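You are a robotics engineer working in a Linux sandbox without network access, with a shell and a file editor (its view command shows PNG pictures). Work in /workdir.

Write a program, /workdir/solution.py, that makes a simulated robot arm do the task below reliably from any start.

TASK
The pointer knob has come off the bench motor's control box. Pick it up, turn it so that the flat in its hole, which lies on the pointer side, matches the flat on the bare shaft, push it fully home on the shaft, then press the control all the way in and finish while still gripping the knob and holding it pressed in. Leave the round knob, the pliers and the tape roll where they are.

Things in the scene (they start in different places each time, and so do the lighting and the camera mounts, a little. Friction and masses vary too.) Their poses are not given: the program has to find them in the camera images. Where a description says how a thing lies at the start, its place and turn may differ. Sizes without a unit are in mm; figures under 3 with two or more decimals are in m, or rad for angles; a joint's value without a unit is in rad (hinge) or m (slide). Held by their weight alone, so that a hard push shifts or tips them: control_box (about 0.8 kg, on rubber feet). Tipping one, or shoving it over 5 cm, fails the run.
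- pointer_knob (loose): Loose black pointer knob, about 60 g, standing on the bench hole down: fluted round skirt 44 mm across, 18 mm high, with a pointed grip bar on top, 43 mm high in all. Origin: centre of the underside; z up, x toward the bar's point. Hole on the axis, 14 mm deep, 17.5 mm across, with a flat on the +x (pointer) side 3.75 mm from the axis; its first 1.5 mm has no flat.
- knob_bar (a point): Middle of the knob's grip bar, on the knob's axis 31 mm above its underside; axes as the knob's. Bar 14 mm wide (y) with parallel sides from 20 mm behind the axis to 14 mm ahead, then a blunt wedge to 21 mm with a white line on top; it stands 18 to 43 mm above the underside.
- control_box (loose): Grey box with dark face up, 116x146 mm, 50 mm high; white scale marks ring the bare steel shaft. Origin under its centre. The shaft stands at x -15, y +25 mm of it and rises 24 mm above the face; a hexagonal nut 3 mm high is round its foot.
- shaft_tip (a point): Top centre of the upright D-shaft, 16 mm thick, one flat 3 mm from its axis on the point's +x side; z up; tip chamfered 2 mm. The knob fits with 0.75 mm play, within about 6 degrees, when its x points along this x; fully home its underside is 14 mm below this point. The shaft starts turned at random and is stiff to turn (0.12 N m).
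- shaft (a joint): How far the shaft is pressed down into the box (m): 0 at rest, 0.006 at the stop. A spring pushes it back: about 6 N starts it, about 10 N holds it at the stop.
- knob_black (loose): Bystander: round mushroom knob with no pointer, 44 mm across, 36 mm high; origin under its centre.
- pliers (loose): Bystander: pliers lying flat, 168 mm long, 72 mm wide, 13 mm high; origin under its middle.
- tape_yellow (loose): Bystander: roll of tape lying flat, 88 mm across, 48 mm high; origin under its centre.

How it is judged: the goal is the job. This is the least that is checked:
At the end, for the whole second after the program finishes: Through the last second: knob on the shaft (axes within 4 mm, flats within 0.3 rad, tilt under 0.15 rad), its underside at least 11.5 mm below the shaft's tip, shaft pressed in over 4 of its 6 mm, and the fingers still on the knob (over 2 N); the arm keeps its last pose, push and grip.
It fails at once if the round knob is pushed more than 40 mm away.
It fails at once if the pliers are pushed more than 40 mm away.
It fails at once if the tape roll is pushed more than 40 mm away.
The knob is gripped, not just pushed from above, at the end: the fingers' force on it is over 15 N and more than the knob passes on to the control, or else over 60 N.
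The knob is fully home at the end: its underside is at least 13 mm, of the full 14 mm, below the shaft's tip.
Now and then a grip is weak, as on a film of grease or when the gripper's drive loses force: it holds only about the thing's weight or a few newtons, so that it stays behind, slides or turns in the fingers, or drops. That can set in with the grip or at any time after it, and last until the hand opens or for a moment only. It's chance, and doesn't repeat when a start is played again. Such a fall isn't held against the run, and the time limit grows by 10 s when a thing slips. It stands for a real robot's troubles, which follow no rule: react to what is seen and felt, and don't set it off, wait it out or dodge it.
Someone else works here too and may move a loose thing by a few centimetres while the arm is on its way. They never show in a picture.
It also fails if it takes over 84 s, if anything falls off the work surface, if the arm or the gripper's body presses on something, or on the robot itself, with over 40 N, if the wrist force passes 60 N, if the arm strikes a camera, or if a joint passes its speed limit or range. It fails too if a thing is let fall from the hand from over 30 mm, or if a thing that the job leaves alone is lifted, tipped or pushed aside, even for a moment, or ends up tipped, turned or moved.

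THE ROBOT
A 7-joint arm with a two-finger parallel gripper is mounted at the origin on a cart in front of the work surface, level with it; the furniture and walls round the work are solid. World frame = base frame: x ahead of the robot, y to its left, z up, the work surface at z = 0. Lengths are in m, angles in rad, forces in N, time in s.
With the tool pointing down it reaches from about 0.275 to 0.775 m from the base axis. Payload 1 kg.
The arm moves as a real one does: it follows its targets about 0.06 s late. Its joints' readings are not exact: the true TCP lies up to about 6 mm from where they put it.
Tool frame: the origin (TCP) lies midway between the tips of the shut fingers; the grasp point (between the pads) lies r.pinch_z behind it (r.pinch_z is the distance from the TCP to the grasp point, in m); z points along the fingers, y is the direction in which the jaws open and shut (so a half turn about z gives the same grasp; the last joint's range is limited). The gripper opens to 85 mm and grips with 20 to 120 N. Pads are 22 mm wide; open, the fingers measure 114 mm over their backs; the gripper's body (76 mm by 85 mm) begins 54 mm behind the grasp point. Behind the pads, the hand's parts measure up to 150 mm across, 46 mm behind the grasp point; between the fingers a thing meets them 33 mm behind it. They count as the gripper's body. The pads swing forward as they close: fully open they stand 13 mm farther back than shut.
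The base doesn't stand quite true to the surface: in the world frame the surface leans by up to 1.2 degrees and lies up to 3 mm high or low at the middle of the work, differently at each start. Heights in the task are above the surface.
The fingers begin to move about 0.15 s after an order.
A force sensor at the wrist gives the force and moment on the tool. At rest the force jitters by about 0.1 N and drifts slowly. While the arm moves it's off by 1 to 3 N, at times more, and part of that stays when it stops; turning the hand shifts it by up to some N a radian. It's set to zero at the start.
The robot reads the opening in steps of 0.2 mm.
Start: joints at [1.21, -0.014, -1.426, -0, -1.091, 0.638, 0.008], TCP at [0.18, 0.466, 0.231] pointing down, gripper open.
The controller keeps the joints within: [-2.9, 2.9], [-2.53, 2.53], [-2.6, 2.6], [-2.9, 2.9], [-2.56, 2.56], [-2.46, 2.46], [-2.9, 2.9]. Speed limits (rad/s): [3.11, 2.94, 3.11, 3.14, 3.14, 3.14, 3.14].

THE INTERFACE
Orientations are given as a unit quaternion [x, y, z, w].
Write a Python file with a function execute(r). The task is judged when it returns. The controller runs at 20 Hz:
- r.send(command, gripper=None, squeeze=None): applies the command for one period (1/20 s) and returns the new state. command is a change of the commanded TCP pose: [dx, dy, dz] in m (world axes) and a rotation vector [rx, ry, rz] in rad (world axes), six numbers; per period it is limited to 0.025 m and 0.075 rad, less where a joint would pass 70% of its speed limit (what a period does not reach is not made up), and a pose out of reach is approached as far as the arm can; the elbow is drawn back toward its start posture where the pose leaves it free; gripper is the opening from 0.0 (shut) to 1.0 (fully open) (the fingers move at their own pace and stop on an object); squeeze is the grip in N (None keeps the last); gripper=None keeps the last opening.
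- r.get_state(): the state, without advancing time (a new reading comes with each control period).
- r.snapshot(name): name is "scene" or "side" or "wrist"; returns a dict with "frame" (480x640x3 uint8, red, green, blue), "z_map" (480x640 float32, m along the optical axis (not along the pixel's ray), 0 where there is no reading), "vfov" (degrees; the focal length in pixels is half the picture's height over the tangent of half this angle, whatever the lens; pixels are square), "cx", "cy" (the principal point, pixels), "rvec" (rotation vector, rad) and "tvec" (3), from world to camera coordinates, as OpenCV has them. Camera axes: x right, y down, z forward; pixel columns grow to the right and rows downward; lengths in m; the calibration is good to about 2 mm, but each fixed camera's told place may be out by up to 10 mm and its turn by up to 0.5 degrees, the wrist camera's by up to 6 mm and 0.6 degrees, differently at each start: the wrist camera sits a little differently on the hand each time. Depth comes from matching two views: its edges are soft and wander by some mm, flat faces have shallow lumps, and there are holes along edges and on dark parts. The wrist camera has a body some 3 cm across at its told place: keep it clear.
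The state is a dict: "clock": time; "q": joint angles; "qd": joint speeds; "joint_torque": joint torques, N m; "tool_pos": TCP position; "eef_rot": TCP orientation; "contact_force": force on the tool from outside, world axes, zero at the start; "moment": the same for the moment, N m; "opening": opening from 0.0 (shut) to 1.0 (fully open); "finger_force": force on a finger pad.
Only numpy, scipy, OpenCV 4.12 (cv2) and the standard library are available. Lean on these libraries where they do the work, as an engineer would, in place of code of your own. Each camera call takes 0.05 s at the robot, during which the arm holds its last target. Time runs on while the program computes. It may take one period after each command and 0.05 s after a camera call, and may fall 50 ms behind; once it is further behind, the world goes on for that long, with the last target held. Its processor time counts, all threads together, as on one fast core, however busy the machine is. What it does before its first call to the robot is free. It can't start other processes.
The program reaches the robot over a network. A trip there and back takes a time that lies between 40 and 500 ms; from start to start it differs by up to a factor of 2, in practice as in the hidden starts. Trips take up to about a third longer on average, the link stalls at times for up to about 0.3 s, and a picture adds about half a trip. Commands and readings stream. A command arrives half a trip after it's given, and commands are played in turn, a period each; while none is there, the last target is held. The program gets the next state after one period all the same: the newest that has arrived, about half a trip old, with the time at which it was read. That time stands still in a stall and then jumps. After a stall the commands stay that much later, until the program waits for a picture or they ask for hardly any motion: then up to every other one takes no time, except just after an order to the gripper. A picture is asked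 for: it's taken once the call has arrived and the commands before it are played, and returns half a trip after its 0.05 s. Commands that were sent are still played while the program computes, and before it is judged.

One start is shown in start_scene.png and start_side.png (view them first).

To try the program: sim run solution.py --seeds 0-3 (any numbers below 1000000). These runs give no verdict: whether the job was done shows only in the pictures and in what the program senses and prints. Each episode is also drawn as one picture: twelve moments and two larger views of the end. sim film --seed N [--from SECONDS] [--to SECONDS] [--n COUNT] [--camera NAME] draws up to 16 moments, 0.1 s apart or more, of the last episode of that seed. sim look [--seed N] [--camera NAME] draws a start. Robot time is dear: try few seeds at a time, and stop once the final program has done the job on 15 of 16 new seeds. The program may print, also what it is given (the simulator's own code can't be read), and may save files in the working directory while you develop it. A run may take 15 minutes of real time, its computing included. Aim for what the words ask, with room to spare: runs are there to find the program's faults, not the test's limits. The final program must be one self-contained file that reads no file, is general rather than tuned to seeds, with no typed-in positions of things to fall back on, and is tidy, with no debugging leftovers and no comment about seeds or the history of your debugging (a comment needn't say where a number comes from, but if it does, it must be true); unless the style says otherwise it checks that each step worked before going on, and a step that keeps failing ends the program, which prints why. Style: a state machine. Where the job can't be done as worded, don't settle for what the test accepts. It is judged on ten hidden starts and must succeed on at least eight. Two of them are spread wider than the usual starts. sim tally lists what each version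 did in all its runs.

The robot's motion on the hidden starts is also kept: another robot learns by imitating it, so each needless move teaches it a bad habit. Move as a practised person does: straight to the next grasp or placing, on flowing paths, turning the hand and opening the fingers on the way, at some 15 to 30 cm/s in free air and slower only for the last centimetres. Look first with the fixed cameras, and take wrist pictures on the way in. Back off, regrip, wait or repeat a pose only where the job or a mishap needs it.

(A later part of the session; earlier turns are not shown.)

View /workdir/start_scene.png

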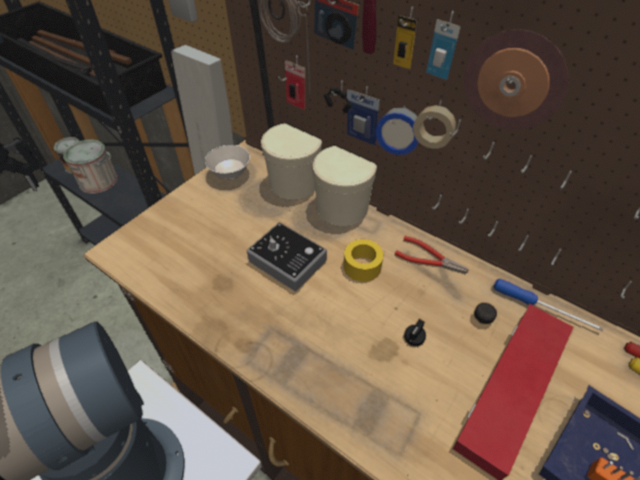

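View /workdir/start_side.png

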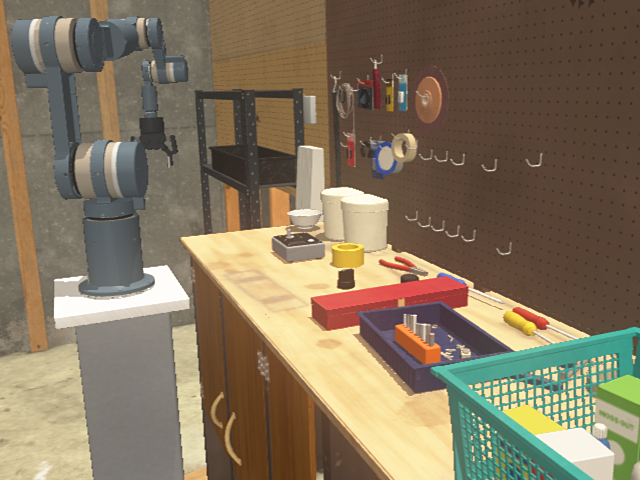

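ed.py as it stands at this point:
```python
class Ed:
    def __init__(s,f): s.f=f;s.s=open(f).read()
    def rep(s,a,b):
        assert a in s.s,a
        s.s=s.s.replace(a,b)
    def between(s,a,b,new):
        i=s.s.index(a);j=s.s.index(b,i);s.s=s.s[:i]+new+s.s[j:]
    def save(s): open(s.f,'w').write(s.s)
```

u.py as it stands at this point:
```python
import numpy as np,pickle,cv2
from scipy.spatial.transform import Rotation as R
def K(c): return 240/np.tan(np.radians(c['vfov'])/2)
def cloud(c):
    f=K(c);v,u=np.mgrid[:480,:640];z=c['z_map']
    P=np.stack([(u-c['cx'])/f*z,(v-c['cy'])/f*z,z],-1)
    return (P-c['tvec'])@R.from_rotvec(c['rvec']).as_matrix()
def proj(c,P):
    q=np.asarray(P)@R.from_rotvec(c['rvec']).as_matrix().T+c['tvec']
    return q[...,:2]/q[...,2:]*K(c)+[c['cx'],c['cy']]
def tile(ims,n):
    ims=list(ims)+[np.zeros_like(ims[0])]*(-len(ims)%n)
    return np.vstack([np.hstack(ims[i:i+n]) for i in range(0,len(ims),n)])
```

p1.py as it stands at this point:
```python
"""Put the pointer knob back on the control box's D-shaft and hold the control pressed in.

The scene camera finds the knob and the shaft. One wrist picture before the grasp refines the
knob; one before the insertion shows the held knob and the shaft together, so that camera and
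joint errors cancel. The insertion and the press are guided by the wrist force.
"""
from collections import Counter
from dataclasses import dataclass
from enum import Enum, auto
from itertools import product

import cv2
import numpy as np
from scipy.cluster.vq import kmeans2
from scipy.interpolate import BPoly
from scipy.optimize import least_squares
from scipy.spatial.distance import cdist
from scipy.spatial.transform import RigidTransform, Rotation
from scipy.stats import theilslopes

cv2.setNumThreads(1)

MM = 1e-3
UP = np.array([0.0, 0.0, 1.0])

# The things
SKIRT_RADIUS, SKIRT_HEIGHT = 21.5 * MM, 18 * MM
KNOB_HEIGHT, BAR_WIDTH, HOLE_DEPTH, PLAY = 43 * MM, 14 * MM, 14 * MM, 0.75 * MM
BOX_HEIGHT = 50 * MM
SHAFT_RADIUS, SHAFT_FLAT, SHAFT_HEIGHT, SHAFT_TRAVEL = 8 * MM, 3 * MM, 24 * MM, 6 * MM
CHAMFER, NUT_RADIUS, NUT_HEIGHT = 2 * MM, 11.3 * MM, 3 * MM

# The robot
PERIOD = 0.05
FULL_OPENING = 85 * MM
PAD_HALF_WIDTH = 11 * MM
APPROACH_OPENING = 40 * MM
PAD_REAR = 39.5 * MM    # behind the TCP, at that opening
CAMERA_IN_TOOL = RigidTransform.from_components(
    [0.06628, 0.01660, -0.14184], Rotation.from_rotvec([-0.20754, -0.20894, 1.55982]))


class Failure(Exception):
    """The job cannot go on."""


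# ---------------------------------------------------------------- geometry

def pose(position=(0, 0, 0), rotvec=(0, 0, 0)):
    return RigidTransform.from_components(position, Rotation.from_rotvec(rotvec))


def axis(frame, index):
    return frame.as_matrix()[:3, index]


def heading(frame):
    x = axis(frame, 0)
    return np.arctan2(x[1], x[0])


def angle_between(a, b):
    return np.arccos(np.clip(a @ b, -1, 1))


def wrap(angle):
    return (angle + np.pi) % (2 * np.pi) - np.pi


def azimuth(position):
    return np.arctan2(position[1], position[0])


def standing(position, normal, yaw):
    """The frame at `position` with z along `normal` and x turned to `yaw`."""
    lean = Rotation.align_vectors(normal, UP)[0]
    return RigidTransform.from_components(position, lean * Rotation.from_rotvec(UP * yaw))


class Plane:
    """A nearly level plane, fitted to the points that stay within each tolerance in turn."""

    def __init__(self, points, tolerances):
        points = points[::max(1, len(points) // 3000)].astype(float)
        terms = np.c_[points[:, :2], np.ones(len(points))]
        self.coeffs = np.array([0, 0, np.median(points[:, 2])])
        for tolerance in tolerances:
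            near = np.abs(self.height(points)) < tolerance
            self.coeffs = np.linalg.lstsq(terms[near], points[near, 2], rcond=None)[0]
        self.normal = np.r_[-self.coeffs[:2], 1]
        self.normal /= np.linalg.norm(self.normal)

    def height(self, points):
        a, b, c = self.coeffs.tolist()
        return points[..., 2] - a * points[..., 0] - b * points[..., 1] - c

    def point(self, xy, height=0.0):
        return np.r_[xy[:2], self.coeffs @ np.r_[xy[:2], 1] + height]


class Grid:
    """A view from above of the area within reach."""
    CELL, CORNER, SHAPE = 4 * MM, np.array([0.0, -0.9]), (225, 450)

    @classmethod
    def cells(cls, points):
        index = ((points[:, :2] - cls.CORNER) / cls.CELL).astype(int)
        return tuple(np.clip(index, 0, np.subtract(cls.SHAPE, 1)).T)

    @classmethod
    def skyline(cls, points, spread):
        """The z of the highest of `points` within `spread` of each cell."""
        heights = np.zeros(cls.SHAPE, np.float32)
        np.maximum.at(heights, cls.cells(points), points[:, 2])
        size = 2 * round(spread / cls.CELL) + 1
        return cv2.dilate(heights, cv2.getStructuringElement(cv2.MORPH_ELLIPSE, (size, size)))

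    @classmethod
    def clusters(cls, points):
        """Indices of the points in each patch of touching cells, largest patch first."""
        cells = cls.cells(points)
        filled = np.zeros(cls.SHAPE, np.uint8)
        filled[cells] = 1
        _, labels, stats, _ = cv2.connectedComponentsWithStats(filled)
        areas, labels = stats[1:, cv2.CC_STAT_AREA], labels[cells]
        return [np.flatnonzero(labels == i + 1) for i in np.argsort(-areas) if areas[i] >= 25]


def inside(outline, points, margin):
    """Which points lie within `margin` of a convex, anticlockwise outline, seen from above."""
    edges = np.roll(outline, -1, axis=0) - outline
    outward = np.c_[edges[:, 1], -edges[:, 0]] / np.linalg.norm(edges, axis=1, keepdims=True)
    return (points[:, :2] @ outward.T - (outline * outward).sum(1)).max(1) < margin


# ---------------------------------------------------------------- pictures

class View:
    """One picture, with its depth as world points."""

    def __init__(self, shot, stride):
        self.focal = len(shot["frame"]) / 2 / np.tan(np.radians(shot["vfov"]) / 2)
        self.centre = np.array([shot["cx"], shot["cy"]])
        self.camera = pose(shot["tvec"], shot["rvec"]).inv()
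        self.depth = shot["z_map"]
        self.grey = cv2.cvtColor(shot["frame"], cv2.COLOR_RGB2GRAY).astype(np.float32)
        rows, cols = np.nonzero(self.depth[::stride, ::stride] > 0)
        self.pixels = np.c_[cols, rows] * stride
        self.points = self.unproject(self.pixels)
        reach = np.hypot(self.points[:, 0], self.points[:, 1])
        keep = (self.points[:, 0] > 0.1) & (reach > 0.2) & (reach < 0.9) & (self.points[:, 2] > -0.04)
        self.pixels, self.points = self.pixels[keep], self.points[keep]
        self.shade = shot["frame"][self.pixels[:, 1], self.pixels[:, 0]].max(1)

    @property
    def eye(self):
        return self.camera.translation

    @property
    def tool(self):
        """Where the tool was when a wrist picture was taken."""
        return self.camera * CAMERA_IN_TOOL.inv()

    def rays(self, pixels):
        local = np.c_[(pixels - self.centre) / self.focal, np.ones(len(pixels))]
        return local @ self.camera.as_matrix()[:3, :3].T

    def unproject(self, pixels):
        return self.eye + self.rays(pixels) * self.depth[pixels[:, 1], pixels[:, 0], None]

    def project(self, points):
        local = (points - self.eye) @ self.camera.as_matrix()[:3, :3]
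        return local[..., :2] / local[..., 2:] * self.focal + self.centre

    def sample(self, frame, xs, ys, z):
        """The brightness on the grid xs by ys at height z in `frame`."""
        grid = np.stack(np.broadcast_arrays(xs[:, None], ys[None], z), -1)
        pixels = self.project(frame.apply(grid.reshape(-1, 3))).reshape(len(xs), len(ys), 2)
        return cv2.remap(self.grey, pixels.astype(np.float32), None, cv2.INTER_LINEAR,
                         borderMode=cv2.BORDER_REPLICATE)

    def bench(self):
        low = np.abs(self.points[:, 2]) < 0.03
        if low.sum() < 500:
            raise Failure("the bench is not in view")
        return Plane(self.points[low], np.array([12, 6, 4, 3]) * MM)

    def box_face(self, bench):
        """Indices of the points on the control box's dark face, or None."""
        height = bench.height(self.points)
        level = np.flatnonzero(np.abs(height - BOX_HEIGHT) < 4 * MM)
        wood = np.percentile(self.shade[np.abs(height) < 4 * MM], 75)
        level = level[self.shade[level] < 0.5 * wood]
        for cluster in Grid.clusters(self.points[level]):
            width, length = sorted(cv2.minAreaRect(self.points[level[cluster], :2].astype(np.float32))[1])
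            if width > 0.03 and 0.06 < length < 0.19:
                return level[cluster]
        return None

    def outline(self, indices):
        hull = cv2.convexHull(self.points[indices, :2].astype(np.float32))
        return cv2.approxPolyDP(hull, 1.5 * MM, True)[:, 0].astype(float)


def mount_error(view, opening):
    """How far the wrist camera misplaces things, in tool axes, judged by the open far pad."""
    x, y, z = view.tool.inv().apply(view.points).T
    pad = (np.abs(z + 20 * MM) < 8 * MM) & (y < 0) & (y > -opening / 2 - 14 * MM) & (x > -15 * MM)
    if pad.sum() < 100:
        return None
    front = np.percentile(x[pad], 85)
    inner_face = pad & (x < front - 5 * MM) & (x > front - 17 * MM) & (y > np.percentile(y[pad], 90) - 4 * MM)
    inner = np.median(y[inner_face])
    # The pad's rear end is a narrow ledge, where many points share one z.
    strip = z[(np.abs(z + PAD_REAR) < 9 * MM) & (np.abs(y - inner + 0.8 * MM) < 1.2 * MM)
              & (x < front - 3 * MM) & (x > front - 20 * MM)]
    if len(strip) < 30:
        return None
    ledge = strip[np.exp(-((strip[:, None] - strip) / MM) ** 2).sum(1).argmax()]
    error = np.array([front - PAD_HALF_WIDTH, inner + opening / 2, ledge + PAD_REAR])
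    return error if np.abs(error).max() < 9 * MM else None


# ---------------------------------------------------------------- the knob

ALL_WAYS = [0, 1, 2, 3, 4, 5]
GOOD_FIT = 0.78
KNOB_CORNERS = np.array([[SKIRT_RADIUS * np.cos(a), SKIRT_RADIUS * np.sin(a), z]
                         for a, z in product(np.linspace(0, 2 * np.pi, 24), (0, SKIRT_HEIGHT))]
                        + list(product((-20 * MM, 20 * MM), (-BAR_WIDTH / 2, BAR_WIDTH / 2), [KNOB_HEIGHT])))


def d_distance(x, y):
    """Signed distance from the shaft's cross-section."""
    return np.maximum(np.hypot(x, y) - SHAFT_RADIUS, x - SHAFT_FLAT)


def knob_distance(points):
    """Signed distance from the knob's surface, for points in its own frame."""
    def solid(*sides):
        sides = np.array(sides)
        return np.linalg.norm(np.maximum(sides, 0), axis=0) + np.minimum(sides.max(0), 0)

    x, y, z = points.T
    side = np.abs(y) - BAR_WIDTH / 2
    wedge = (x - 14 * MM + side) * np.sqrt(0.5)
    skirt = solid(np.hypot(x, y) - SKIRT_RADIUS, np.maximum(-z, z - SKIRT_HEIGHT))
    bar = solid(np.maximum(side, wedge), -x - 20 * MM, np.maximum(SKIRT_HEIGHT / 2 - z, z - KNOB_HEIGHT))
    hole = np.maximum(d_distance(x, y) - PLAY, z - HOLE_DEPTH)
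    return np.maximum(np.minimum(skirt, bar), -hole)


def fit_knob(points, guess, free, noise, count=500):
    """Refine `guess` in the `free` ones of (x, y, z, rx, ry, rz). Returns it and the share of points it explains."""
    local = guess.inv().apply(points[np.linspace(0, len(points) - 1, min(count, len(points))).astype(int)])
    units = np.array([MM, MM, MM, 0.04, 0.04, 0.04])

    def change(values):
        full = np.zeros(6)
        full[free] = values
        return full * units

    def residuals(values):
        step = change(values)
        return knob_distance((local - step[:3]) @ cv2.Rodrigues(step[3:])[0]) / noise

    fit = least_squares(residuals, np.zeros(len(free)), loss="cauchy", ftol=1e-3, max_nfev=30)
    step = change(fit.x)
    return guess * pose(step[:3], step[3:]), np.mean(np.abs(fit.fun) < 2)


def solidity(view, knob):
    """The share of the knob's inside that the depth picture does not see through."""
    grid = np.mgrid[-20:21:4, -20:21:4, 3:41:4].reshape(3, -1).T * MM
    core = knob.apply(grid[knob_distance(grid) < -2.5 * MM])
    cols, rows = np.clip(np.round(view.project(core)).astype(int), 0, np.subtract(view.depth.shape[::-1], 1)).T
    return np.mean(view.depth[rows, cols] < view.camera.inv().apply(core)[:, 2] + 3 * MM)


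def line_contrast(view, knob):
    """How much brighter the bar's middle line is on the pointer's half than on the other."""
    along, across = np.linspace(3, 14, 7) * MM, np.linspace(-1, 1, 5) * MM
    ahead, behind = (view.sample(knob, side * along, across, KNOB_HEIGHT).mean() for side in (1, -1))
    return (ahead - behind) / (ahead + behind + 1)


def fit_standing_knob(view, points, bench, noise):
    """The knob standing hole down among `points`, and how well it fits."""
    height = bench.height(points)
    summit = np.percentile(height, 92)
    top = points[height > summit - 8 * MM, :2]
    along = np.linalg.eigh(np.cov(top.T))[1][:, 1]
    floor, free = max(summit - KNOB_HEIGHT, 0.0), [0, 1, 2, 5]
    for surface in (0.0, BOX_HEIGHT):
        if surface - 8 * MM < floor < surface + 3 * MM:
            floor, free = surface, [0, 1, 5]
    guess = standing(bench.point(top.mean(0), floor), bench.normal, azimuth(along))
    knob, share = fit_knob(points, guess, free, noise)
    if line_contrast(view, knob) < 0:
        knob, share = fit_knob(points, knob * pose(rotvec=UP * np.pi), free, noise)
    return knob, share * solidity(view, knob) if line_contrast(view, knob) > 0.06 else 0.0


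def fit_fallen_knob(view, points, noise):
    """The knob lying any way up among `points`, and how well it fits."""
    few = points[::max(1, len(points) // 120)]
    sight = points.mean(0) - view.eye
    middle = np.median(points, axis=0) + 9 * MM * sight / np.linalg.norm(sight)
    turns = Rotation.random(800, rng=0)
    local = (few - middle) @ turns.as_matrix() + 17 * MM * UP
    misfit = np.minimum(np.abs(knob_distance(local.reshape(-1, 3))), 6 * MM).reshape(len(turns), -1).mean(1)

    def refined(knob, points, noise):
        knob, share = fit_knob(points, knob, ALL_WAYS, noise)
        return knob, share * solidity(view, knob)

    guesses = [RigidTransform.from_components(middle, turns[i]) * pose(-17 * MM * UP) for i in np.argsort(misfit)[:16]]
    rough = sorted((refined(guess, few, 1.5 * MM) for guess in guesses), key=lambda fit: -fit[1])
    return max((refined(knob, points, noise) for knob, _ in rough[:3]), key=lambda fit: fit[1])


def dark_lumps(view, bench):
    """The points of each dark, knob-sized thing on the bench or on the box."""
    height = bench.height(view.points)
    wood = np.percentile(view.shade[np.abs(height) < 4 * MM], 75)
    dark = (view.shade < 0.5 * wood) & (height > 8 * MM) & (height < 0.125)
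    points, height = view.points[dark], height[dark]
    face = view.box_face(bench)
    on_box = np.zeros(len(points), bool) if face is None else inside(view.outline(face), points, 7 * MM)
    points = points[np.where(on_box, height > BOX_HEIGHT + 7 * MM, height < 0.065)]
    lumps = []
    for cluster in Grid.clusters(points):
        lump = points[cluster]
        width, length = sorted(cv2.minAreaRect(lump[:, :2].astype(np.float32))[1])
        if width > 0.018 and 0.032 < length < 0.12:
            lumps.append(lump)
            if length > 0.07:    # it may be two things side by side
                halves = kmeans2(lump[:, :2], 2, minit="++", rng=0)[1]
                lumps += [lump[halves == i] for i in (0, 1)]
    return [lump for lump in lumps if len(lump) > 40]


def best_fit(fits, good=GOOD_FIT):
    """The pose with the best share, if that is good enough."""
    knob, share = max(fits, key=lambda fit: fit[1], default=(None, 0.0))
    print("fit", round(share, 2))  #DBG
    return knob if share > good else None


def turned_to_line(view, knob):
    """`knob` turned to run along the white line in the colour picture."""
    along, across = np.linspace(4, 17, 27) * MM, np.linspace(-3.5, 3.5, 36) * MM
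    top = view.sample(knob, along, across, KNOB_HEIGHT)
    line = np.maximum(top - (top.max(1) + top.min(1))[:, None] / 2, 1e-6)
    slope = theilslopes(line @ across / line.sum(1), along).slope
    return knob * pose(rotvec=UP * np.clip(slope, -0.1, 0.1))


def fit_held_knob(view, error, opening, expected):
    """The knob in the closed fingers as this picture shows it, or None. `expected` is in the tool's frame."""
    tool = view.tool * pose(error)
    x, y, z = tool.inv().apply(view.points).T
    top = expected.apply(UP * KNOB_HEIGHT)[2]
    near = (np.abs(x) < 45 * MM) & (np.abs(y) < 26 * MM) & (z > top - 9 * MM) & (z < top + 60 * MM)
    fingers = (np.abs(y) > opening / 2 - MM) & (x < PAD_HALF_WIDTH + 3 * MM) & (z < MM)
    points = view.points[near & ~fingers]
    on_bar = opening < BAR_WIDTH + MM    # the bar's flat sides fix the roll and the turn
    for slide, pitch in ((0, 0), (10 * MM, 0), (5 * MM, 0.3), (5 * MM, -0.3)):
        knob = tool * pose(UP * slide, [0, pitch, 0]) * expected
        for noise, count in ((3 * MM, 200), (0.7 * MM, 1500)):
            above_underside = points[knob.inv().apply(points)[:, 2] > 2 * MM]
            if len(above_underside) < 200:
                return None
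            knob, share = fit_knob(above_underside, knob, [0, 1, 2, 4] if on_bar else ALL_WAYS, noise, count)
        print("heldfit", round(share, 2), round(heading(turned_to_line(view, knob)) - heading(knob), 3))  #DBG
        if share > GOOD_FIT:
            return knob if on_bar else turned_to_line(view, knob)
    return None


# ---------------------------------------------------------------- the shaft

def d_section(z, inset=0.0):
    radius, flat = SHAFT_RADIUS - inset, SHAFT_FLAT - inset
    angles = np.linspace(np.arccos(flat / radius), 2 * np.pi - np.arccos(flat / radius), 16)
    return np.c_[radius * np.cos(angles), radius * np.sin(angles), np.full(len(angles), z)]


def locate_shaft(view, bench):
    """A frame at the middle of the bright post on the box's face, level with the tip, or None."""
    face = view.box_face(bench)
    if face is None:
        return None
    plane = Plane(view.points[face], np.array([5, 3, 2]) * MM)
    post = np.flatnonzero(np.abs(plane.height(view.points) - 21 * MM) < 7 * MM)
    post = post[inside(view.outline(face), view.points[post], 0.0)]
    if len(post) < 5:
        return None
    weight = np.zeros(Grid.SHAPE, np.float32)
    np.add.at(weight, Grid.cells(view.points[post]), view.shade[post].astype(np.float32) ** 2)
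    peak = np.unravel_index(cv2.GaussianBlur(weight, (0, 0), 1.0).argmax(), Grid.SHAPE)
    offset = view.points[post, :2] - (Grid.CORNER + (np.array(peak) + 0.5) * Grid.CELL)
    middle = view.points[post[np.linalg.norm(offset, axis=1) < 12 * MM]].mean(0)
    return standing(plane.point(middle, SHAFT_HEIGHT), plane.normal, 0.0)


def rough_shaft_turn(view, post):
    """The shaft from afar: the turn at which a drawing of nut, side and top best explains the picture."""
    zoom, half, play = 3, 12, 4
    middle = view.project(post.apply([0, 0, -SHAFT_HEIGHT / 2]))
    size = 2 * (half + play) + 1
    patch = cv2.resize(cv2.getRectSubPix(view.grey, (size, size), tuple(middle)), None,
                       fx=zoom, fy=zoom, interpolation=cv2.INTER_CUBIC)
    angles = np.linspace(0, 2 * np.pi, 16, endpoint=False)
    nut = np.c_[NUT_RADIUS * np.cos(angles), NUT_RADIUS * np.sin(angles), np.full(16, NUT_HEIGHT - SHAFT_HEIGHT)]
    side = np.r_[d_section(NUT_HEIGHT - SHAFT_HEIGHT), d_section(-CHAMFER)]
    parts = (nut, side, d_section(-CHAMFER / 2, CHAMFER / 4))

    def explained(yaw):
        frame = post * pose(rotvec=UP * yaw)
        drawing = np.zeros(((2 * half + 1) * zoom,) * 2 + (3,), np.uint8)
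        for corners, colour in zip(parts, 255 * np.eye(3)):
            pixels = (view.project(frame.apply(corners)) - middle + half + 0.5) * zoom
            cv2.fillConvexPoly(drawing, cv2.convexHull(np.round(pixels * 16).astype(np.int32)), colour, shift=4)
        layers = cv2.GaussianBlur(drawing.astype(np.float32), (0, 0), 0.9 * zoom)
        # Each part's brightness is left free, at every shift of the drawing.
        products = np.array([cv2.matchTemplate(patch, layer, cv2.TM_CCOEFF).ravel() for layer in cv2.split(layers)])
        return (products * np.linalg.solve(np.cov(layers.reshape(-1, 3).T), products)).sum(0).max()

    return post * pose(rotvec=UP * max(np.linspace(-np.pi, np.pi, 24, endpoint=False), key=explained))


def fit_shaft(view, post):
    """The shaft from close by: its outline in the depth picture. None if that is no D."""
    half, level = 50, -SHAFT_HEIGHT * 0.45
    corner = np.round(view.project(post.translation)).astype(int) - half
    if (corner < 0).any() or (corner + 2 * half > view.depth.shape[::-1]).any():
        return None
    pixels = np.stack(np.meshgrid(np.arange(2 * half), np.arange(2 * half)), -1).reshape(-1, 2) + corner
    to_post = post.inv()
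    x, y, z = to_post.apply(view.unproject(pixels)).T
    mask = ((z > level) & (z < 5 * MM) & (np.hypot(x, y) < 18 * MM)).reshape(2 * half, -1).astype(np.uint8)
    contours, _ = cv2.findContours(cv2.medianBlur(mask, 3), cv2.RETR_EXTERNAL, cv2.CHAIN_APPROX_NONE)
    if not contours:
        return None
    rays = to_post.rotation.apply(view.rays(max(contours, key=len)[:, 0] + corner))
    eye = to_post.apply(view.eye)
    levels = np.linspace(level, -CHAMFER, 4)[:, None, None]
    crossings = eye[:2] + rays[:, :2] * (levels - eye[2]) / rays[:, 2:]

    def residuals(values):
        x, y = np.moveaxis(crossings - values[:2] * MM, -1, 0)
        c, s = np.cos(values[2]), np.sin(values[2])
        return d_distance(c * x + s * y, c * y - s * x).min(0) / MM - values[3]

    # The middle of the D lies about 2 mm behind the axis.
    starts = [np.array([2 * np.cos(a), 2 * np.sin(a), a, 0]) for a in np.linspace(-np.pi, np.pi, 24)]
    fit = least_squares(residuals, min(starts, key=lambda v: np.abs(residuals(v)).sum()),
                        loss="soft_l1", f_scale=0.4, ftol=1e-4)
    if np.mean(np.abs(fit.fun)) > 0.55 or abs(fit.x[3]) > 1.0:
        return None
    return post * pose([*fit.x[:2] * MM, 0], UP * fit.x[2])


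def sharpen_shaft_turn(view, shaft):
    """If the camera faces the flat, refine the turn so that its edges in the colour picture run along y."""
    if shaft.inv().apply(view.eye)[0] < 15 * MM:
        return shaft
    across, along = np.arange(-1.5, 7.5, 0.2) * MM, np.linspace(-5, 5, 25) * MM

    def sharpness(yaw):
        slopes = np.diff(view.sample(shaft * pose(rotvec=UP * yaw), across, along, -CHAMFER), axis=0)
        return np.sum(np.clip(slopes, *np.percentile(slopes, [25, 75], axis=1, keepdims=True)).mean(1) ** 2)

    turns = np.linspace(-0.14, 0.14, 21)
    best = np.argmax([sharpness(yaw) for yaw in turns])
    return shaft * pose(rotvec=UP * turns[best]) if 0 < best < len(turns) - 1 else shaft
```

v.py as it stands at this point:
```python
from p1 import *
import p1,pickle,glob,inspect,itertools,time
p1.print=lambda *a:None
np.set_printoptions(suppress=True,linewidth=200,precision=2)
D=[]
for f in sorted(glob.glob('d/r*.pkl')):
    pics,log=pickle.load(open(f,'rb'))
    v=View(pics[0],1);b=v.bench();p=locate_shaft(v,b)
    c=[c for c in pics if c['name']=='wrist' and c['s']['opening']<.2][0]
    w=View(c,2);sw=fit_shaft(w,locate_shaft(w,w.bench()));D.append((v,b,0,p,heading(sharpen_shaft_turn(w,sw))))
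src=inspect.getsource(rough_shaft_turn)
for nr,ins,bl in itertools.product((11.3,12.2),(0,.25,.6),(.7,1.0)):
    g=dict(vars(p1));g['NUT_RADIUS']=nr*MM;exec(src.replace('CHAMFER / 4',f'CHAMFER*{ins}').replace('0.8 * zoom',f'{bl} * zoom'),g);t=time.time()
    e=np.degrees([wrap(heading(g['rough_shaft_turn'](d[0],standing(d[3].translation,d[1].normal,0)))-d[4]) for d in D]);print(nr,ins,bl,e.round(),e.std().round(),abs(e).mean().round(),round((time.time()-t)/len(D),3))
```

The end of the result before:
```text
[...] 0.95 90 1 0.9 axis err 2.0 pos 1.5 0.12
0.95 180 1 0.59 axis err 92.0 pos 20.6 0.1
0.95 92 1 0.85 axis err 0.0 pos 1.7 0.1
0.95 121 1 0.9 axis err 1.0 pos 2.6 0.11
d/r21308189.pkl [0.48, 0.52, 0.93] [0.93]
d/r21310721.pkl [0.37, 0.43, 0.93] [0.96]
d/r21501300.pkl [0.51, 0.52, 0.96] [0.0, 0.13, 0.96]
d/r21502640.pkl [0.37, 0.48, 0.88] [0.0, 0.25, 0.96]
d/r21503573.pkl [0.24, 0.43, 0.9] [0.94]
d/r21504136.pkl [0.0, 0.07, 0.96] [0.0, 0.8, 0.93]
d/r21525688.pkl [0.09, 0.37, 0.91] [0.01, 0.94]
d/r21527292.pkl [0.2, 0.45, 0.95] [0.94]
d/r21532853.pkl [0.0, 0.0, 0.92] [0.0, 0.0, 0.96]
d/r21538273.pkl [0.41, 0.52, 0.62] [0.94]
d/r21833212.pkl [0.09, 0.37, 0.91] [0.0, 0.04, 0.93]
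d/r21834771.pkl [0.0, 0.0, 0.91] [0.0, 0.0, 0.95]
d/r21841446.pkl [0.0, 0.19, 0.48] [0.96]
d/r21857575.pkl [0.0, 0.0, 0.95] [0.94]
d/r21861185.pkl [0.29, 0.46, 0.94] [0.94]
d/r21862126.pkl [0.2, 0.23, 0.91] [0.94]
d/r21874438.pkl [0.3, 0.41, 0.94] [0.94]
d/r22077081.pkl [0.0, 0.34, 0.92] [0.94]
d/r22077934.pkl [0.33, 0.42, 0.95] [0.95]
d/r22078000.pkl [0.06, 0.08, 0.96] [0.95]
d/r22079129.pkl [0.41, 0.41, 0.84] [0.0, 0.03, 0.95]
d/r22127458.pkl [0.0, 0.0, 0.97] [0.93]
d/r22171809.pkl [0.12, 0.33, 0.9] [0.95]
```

```bash
cd /workdir; python3 - <<'E'
from ed import Ed
e=Ed('p1.py')
e.between("    sight = points.mean(0) - view.eye","    def refined",'''    turns = Rotation.random(800, rng=0)
    # At each turn, start with the knob's highest point and middle where the lump has them.
    corners = KNOB_CORNERS @ turns.inv().as_matrix()
    low, high = np.percentile(points, [3, 97], axis=0)
    places = (low + high) / 2 - (corners.min(1) + corners.max(1)) / 2
    places[:, 2] = high[2] + MM - corners[..., 2].max(1)
    local = (few - places[:, None]) @ turns.as_matrix()
    misfit = np.minimum(np.abs(knob_distance(local.reshape(-1, 3))), 6 * MM).reshape(len(turns), -1).mean(1)

''')
e.rep("[RigidTransform.from_components(middle, turns[i]) * pose(-17 * MM * UP) for i in np.argsort(misfit)[:16]]","[RigidTransform.from_components(places[i], turns[i]) for i in np.argsort(misfit)[:24]]")
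e.save()
E
sed -i '/^for f in sorted/,$d' syn.py; OMP_NUM_THREADS=1 python3 syn.py
cat > v.py <<'E'
from p1 import *
from u import tile
import p1,pickle,glob,inspect
ims=[]
for f in ('d/r21538273.pkl','d/r21841446.pkl','d/r22079129.pkl'):
    pics,log=pickle.load(open(f,'rb'));v=View(pics[0],1);b=v.bench();t=pics[1]['s']['tool_pos']
    for l in dark_lumps(v,b):
        if np.linalg.norm(l.mean(0)[:2]-t[:2])<.05:
            k,s=fit_standing_knob(v,l,b,1.5*MM);print(len(l),s,solidity(v,k),line_contrast(v,k),heading(k),b.height(k.translation),np.percentile(b.height(l),92))
            u,vv=v.project(k.apply(UP*.02)).astype(int);ims.append(cv2.resize(pics[0]['frame'][vv-25:vv+25,u-25:u+25,::-1],None,fx=8,fy=8))
            for p in v.project(k.apply(KNOB_CORNERS)): cv2.circle(ims[-1],((p-[u-25.5,vv-25.5])*8).astype(int),2,(0,255,0),-1)
            for p in v.project(l): cv2.circle(ims[-1],((p-[u-25.5,vv-25.5])*8).astype(int),1,(0,0,255),-1)
cv2.imwrite('a.png',tile(ims,4))
src=inspect.getsource(rough_shaft_turn).replace('return post * pose(rotvec=UP * max(np.linspace(-np.pi, np.pi, 24, endpoint=False), key=explained))','return np.array([explained(a) for a in np.linspace(-np.pi, np.pi, 24, endpoint=False)])')
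g=dict(vars(p1));exec(src,g);np.set_printoptions(linewidth=200)
for f in sorted(glob.glob('d/r*.pkl')):
    pics,log=pickle.load(open(f,'rb'));v=View(pics[0],1);b=v.bench();s=g['rough_shaft_turn'](v,standing(locate_shaft(v,b).translation,b.normal,0));print(f,((1-s/s.max())*1000).astype(int))
E
OMP_NUM_THREADS=1 python3 v.py
```

View /workdir/a.png

```text
0.22 121 1 0.95 axis err 0.0 pos 0.1 0.16
0.22 121 1 0.92 axis err 0.0 pos 0.1 0.16
0.22 90 1 0.95 axis err 0.0 pos 0.2 0.16
0.22 180 1 0.93 axis err 0.0 pos 0.1 0.15
0.22 92 1 0.96 axis err 0.0 pos 0.2 0.16
0.22 121 1 0.95 axis err 0.0 pos 0.1 0.17
0.22 121 1 0.94 axis err 0.0 pos 0.2 0.15
0.22 121 1 0.94 axis err 0.0 pos 0.1 0.16
0.22 90 1 0.87 axis err 5.0 pos 0.7 0.16
0.22 180 1 0.93 axis err 0.0 pos 0.2 0.15
0.22 92 1 0.87 axis err 1.0 pos 0.2 0.16
0.22 121 1 0.94 axis err 0.0 pos 0.1 0.16
0.4 121 1 0.88 axis err 0.0 pos 0.4 0.17
0.4 121 1 0.9 axis err 0.0 pos 0.3 0.17
0.4 90 1 0.96 axis err 0.0 pos 0.3 0.15
0.4 180 1 0.89 axis err 1.0 pos 0.6 0.18
0.4 92 1 0.95 axis err 0.0 pos 0.2 0.14
0.4 121 1 0.89 axis err 1.0 pos 0.5 0.18
0.4 121 1 0.94 axis err 0.0 pos 0.3 0.14
0.4 121 1 0.91 axis err 0.0 pos 0.2 0.15
0.4 90 1 0.93 axis err 0.0 pos 0.4 0.15
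0.4 180 1 0.88 axis err 0.0 pos 0.4 0.15
0.4 92 1 0.94 axis err 0.0 pos 0.4 0.16
0.4 121 1 0.88 axis err 0.0 pos 0.3 0.17
0.95 121 1 0.95 axis err 4.0 pos 1.2 0.17
0.95 121 1 0.89 axis err 2.0 pos 1.7 0.19
0.95 90 1 0.88 axis err 2.0 pos 1.5 0.17
0.95 180 1 0.86 axis err 1.0 pos 1.8 0.16
0.95 92 1 0.86 axis err 4.0 pos 1.3 0.16
0.95 121 1 0.88 axis err 2.0 pos 2.5 0.16
0.95 121 1 0.95 axis err 2.0 pos 1.3 0.15
0.95 121 1 0.89 axis err 2.0 pos 1.6 0.22
0.95 90 1 0.91 axis err 0.0 pos 1.5 0.15
0.95 180 1 0.85 axis err 1.0 pos 2.0 0.18
0.95 92 1 0.85 axis err 0.0 pos 1.7 0.18
0.95 121 1 0.9 axis err 1.0 pos 2.7 0.16
210 0.6155232714554748 0.7740112994350282 0.07040528 1.5685176021977079 8.673617379884035e-19 0.04232377933837765
225 0.47677338355304455 0.692090395480226 0.29373205 1.2337165739435616 0.0 0.03965211514830628
243 0.844632768361582 0.9915254237288136 0.16457626 2.0738381099792025 0.0 0.041139098151352194
d/r21308189.pkl [ 55  45  41  47  43  39  35  37  28  15   6   0   6  31  60  99 132 158 185 189 161 114  85  70]
d/r21310721.pkl [ 48  60  71  78  90  90  90  83  73  57  31   5   0  30  57  78 114 136 155 158 145 116  79  46]
d/r21501300.pkl [103 119 120 122 120 104  80  56  30  26   0   2  27  71  91 120 138 144 146 151 148 153 123  93]
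d/r21502640.pkl [119 119 126 127 128 122 108  96  79  70  66  33   0   7  35  58  86 112 137 155 175 182 184 138]
d/r21503573.pkl [ 65  73  74  82  92  99 116 133 142 103  57  21   7   0   0  18  42  62  83  96 110  81  71  63]
d/r21504136.pkl [ 99 102 108 114 116 118 119 116  95  43   9   0  10  33  56  83 100 111 125 128 130 103  89  96]
d/r21525688.pkl [166 160 154 141 139 123 105  94  81  52  19   0   0  21  44  68 111 145 172 207 231 211 193 175]
d/r21527292.pkl [ 54  54  53  54  69  71  72  79  80  93  73  29   1   0  15  44  77 107 124 139 156 151 119  83]
d/r21532853.pkl [236 230 224 214 199 178 146 107  52   6   0  44  98 152 197 228 250 268 276 300 308 312 290 253]
d/r21538273.pkl [126 130 117 112 117 104 101  95  95  49  12   0  12  41  59  93 127 150 171 228 234 199 169 129]
d/r21833212.pkl [166 160 154 141 139 123 105  94  81  52  19   0   0  21  44  68 111 145 172 207 231 211 193 175]
d/r21834771.pkl [ 69  56  50  54  54  62  69  87  96  57  30  10   4   0  13  30  53  91 125 165 180 131  99  80]
d/r21841446.pkl [ 81  76  71  72  71  73  75  86  99  84  55  29   7   0   5  22  52  75 103 134 149 128 106  87]
d/r21857575.pkl [ 34  19  20  20  15  21  22  27  40  60  76  53  23   4   0   1   9  20  41  60  84 105  99  61]
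d/r21861185.pkl [ 98  81  74  68  61  67  73  88  88  52  34  21  11   0  16  48  68 111 161 196 201 170 133 111]
d/r21862126.pkl [215 218 220 212 204 189 155 113  73  30   0  15  58 110 152 179 217 238 250 256 250 245 242 222]
d/r21874438.pkl [ 87  73  71  67  62  64  57  49  52  47  37   7   0  21  53  76 106 135 158 173 177 167 151 113]
d/r22077081.pkl [107 113 117 108 103  96  79  61  36   0   2  26  48  76  97 116 140 166 169 191 190 139 123 119]
d/r22077934.pkl [227 222 220 213 193 171 127  69  26   0  20  84 135 180 219 244 259 275 285 292 308 304 254 231]
d/r22078000.pkl [ 57  57  49  58  61  59  72  81  82  68  34   8   0   2  15  35  58  82 107 126 143 111  75  58]
d/r22079129.pkl [ 41  36  37  35  37  44  57  77  86  70  46  19   9   0   0  17  41  64 103 118 110  81  56  50]
d/r22127458.pkl [ 1  1  0  0  1  5 15 22 23 24 22  8  2  8 30 49 66 77 70 51 23  6  1  0]
d/r22171809.pkl [149 125 119 108  90  85  61  23  11  10   0  22  51  84 137 156 182 218 235 261 281 248 202 180]
```

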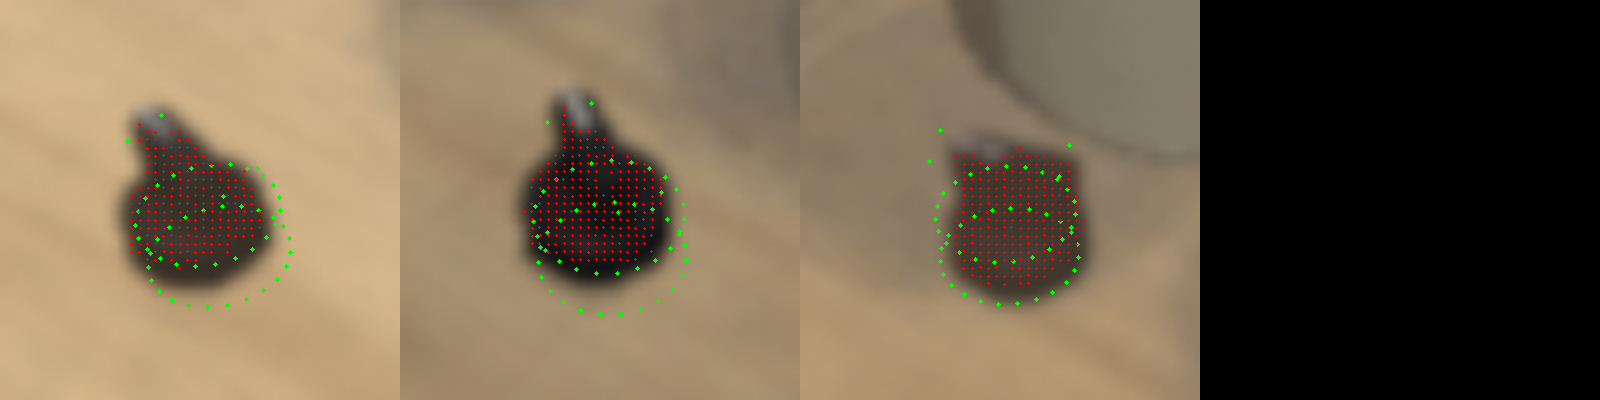

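```bash
cd /workdir; python3 - <<'E'
from ed import Ed
e=Ed('p1.py')
e.between("    knob, share = fit_knob(points, guess, free, noise)\n    if line","def fit_fallen",'''    guesses = [guess * pose([shift, 0, 0]) for shift in np.linspace(-9, 9, 7) * MM]
    guess = min(guesses, key=lambda knob: np.abs(knob_distance(knob.inv().apply(points))).mean() / MM
                - 5 * solidity(view, knob))
    knob, share = fit_knob(points, guess, free, noise)
    if line_contrast(view, knob) < 0:
        knob, share = fit_knob(points, knob * pose(rotvec=UP * np.pi), free, noise)
    return knob, share * solidity(view, knob) if line_contrast(view, knob) > 0.05 else 0.0


''')
e.rep("    summit = np.percentile(height, 92)\n","    summit = np.percentile(height, 92)\n    if summit < KNOB_HEIGHT - 12 * MM:\n        return None, 0.0\n")
e.rep('''    grid = np.mgrid[-20:21:4, -20:21:4, 3:41:4].reshape(3, -1).T * MM
    core = knob.apply(grid[knob_distance(grid) < -2.5 * MM])
''','''    core = knob.apply(KNOB_CORE)
''')
e.rep("def fit_knob(",'''KNOB_CORE = np.mgrid[-20:21:4, -20:21:4, 3:41:4].reshape(3, -1).T * MM
KNOB_CORE = KNOB_CORE[knob_distance(KNOB_CORE) < -2.5 * MM]


def fit_knob(''')
e.rep("""        wood = np.percentile(self.shade[np.abs(height) < 4 * MM], 75)
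        level = level[self.shade[level] < 0.5 * wood]
""","""        level = level[self.is_dark(height)[level]]
""")
e.rep("""    wood = np.percentile(view.shade[np.abs(height) < 4 * MM], 75)
    dark = (view.shade < 0.5 * wood) &""","""    dark = view.is_dark(height) &""")
e.rep("    def box_face(",'''    def is_dark(self, height):
        """Which points are much darker than the lit bench, given their heights above it."""
        return self.shade < 0.55 * np.percentile(self.shade[np.abs(height) < 4 * MM], 90)

    def box_face(''')
e.rep("    return post * pose(rotvec=UP * max(np.linspace(-np.pi, np.pi, 24, endpoint=False), key=explained))",
"""    def merit(yaw):
        # Near ties go to the middle of the wrist's range, from where a mistake is soonest put right.
        return explained(yaw) * (1 - 0.008 * abs(wrap(yaw - azimuth(post.translation))))

    return post * pose(rotvec=UP * max(np.linspace(-np.pi, np.pi, 24, endpoint=False), key=merit))""")
e.save()
E
cat > v.py <<'E'
from p1 import *
import p1,pickle,glob,time
for f in sorted(glob.glob('d/r*.pkl')):
    pics,log=pickle.load(open(f,'rb'));v=View(pics[0],1);b=v.bench();t=time.time()
    F=sorted([fit_standing_knob(v,l,b,1.5*MM)+(l,) for l in dark_lumps(v,b)],key=lambda a:a[1]);t=time.time()-t
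    print(f,[round(float(a[1]),2) for a in F[-3:]],round(line_contrast(v,F[-1][0]),2),round(heading(F[-1][0]),2),len(F),round(t,2),end=' ')
    m=np.linalg.norm(v.points-F[-1][0].apply(UP*.02),axis=1)<.02;h=b.height(v.points);wood=np.percentile(v.shade[abs(h)<.004],90);print('dark',(np.median(v.shade[m])/wood).round(2),(np.median(v.shade[v.box_face(b)])/wood).round(2),end=' ')
    v=View(pics[1],2);b=v.bench();F=sorted([fit_standing_knob(v,l,b,.7*MM) for l in dark_lumps(v,b)],key=lambda a:a[1]);print([round(float(a[1]),2) for a in F[-2:]],round(heading(F[-1][0]),2))
E
OMP_NUM_THREADS=1 python3 v.py; cat p1.py p2.py fD.py rec.py > devD.py;F='drawn|^    (heldfit|Grip)'; sim run devD.py --seeds 22,23 | grep -Ev "$F"
```

```text
d/r21308189.pkl [0.48, 0.48, 0.92] 0.41 0.03 12 0.09 dark 0.15 0.18 [0.93] -0.11
d/r21310721.pkl [0.14, 0.41, 0.93] 0.3 -2.67 10 0.05 dark 0.34 0.32 [0.94] -2.77
d/r21501300.pkl [0.41, 0.7, 0.96] 0.3 2.67 16 0.1 dark 0.29 0.28 [0.96] 2.65
d/r21502640.pkl [0.17, 0.38, 0.89] 0.49 1.37 16 0.1 dark 0.16 0.19 [0.0, 0.95] 1.49
d/r21503573.pkl [0.29, 0.44, 0.89] 0.23 0.48 17 0.12 dark 0.12 0.2 [0.95] 0.39
d/r21504136.pkl [0.0, 0.08, 0.95] 0.24 3.09 10 0.07 dark 0.15 0.22 [0.91, 0.96] 3.05
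d/r21525688.pkl [0.0, 0.1, 0.91] 0.31 -0.03 15 0.1 dark 0.15 0.22 [0.03, 0.95] -0.07
d/r21527292.pkl [0.16, 0.41, 0.93] 0.27 -0.87 10 0.06 dark 0.33 0.29 [0.93] -0.92
d/r21532853.pkl [0.0, 0.43, 0.91] 0.16 2.44 12 0.08 dark 0.29 0.25 [0.15, 0.96] 2.41
d/r21538273.pkl [0.35, 0.38, 0.93] 0.33 1.43 21 0.13 dark 0.29 0.27 [0.95] 1.39
d/r21833212.pkl [0.0, 0.1, 0.91] 0.31 -0.03 15 0.11 dark 0.15 0.22 [0.0, 0.92] -0.04
d/r21834771.pkl [0.06, 0.16, 0.87] 0.15 -2.14 14 0.09 dark 0.47 0.19 [0.0, 0.96] -2.31
d/r21841446.pkl [0.39, 0.46, 0.87] 0.53 1.1 14 0.11 dark 0.19 0.22 [0.0, 0.95] 1.09
d/r21857575.pkl [0.13, 0.39, 0.95] 0.28 -1.04 6 0.05 dark 0.38 0.35 [0.94] -1.01
d/r21861185.pkl [0.0, 0.04, 0.94] 0.43 0.22 13 0.1 dark 0.14 0.19 [0.96] 0.0
d/r21862126.pkl [0.05, 0.18, 0.89] 0.39 2.91 9 0.04 dark 0.14 0.28 [0.55, 0.94] 2.81
d/r21874438.pkl [0.36, 0.47, 0.94] 0.43 -1.78 19 0.13 dark 0.19 0.19 [0.92] -1.77
d/r22077081.pkl [0.11, 0.53, 0.91] 0.3 0.74 9 0.07 dark 0.28 0.29 [0.94] 0.78
d/r22077934.pkl [0.09, 0.4, 0.95] 0.47 -0.88 9 0.05 dark 0.13 0.18 [0.92, 0.95] -0.91
d/r22078000.pkl [0.06, 0.41, 0.96] 0.39 -0.12 9 0.05 dark 0.14 0.18 [0.94] -0.16
d/r22079129.pkl [0.35, 0.43, 0.84] 0.16 2.08 6 0.04 dark 0.35 0.32 [0.04, 0.94] 1.91
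d/r22127458.pkl [0.0, 0.66, 0.96] 0.27 -0.71 7 0.05 dark 0.19 0.2 [0.94] -0.7
d/r22171809.pkl [0.4, 0.44, 0.89] 0.49 0.3 17 0.12 dark 0.2 0.21 [0.94] 0.29
seed 22: ran (46.32 s, 5.29 s of it while the program computed)
  peaks (forces smoothed over 0.04 s; joint_speed as a share of its limit): {'wrist_N': 16.99, 'joint_speed': 0.57}
  printed:
    d/r22395122.pkl
    SURVEY 0.0
    fit 0.91
    scene [ 0.554  0.264 -0.008] 2.77 [ 0.495 -0.05   0.068] -0.26
    APPROACH 0.48
    fit 0.94
    wrist [0.5632 0.259  0.0029] 2.76 [0.01 0.   1.  ] [-2.3  2.2  2.9]
    GRASP 3.64
    CARRY 5.23
    8.9 s: the knob slipped out of the fingers
    SEARCH 8.88
    fit 0.73
    fit 0.0
    9.8 s: the knob is not to be seen
    SEARCH 9.75
    fit 0.0
    fit 0.93
    found [0.564 0.018 0.028] [ 0.64  0.6  -0.47]
    APPROACH 11.72
    fit 0.44
    fit 0.93
    wrist [0.5676 0.0199 0.0304] 2.35 [ 0.63  0.61 -0.49] [-2.4  2.1  2.9]
    14.0 s: the knob has fallen over
    STAND_UP 14.02
    17.6 s: the grip on the skirt is not firm
    APPROACH 17.65
    fit 0.85
    wrist [ 0.5296 -0.1064  0.0117] -1.74 [0. 0. 1.] [-2.3  2.2  3. ]
    GRASP 19.26
    19.3 s: the knob lies otherwise than it seemed
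    APPROACH 19.26
    fit 0.42
    fit 0.44
    23.6 s: the knob is not under the hand
    SEARCH 23.57
    fit 0.68
    fit 0.58
    24.5 s: the knob is not to be seen
    SEARCH 24.52
    fit 0.4
    fit 0.88
    found [0.562 0.022 0.027] [ 0.65  0.58 -0.5 ]
    APPROACH 27.19
    fit 0.51
    fit 0.96
    wrist [0.5672 0.0209 0.0303] 2.33 [ 0.64  0.6  -0.48] [-2.4  2.2  2.9]
    31.0 s: the knob has fallen over
    STAND_UP 30.97
    35.2 s: the grip on the skirt is not firm
    APPROACH 35.18
    fit 0.86
    wrist [ 0.5278 -0.1069  0.0117] -1.66 [0. 0. 1.] [-2.6  2.2  2.9]
    GRASP 36.77
    36.8 s: the knob lies otherwise than it seemed
    APPROACH 36.77
    fit 0.39
    fit 0.41
    41.0 s: the knob is not under the hand
    SEARCH 41.05
    fit 0.48
    fit 0.56
    42.0 s: the knob is not to be seen
    SEARCH 42.02
    fit 0.45
    fit 0.9
    found [0.562 0.023 0.027] [ 0.64  0.58 -0.5 ]
    APPROACH 44.49
    Stopped: APPROACH was tried 7 times; last trouble: the knob is not to be seen
seed 23: stopped at 37.23 s: the force at the wrist passed 60 N (37.23 s, 1.89 s of it while the program computed)
  peaks (forces smoothed over 0.04 s; joint_speed as a share of its limit): {'wrist_N': 61.12, 'joint_speed': 0.71}; upsets: ['pointer_knob was moved 27 mm at 3.3 s']
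  printed:
    d/r22395078.pkl
    SURVEY 0.0
    fit 0.88
    scene [ 0.569 -0.126  0.007] 3.1 [0.555 0.155 0.079] -0.26
    APPROACH 0.49
    fit 0.95
    wrist [ 0.5941 -0.1128  0.0094] 3.06 [-0.02  0.01  1.  ] [-1.5  2.1 -3.6]
    GRASP 4.87
    CARRY 6.62
    9.7 s: the knob slipped out of the fingers
    SEARCH 9.68
    fit 0.73
    fit 0.82
    found [0.595 0.134 0.082] [-0.15  0.84 -0.52]
    APPROACH 10.5
    fit 0.0
    fit 0.94
    wrist [0.5986 0.1312 0.084 ] 0.08 [-0.07  0.86 -0.5 ] [-1.4  2.2 -3.5]
    14.0 s: the knob has fallen over
    STAND_UP 14.0
    standup 2.09 -0.15 [0.5   0.294 0.037] 0.89
    APPROACH 27.54
    resync [-0.01918198 -0.06498326 -0.04448002] [ 0.04568619  0.82135607 -0.01207229]
    fit 0.52
    fit 0.93
    wrist [0.5097 0.3047 0.0309] -0.9 [ 0.68  0.54 -0.49] [-1.4  2.  -3.5]
    29.5 s: the knob has fallen over
    STAND_UP 29.49
    33.6 s: the grip on the skirt is not firm
    APPROACH 33.62
    resync [-0.0203639  -0.08185727  0.0078278 ] [-0.18506434  0.31025467  0.09680874]
    fit 0.0
    fit 0.97
    wrist [0.5109 0.3052 0.0313] -0.9 [ 0.69  0.54 -0.48] [-1.5  2.1 -3.5]
    35.3 s: the knob has fallen over
    STAND_UP 35.31
2 run
```

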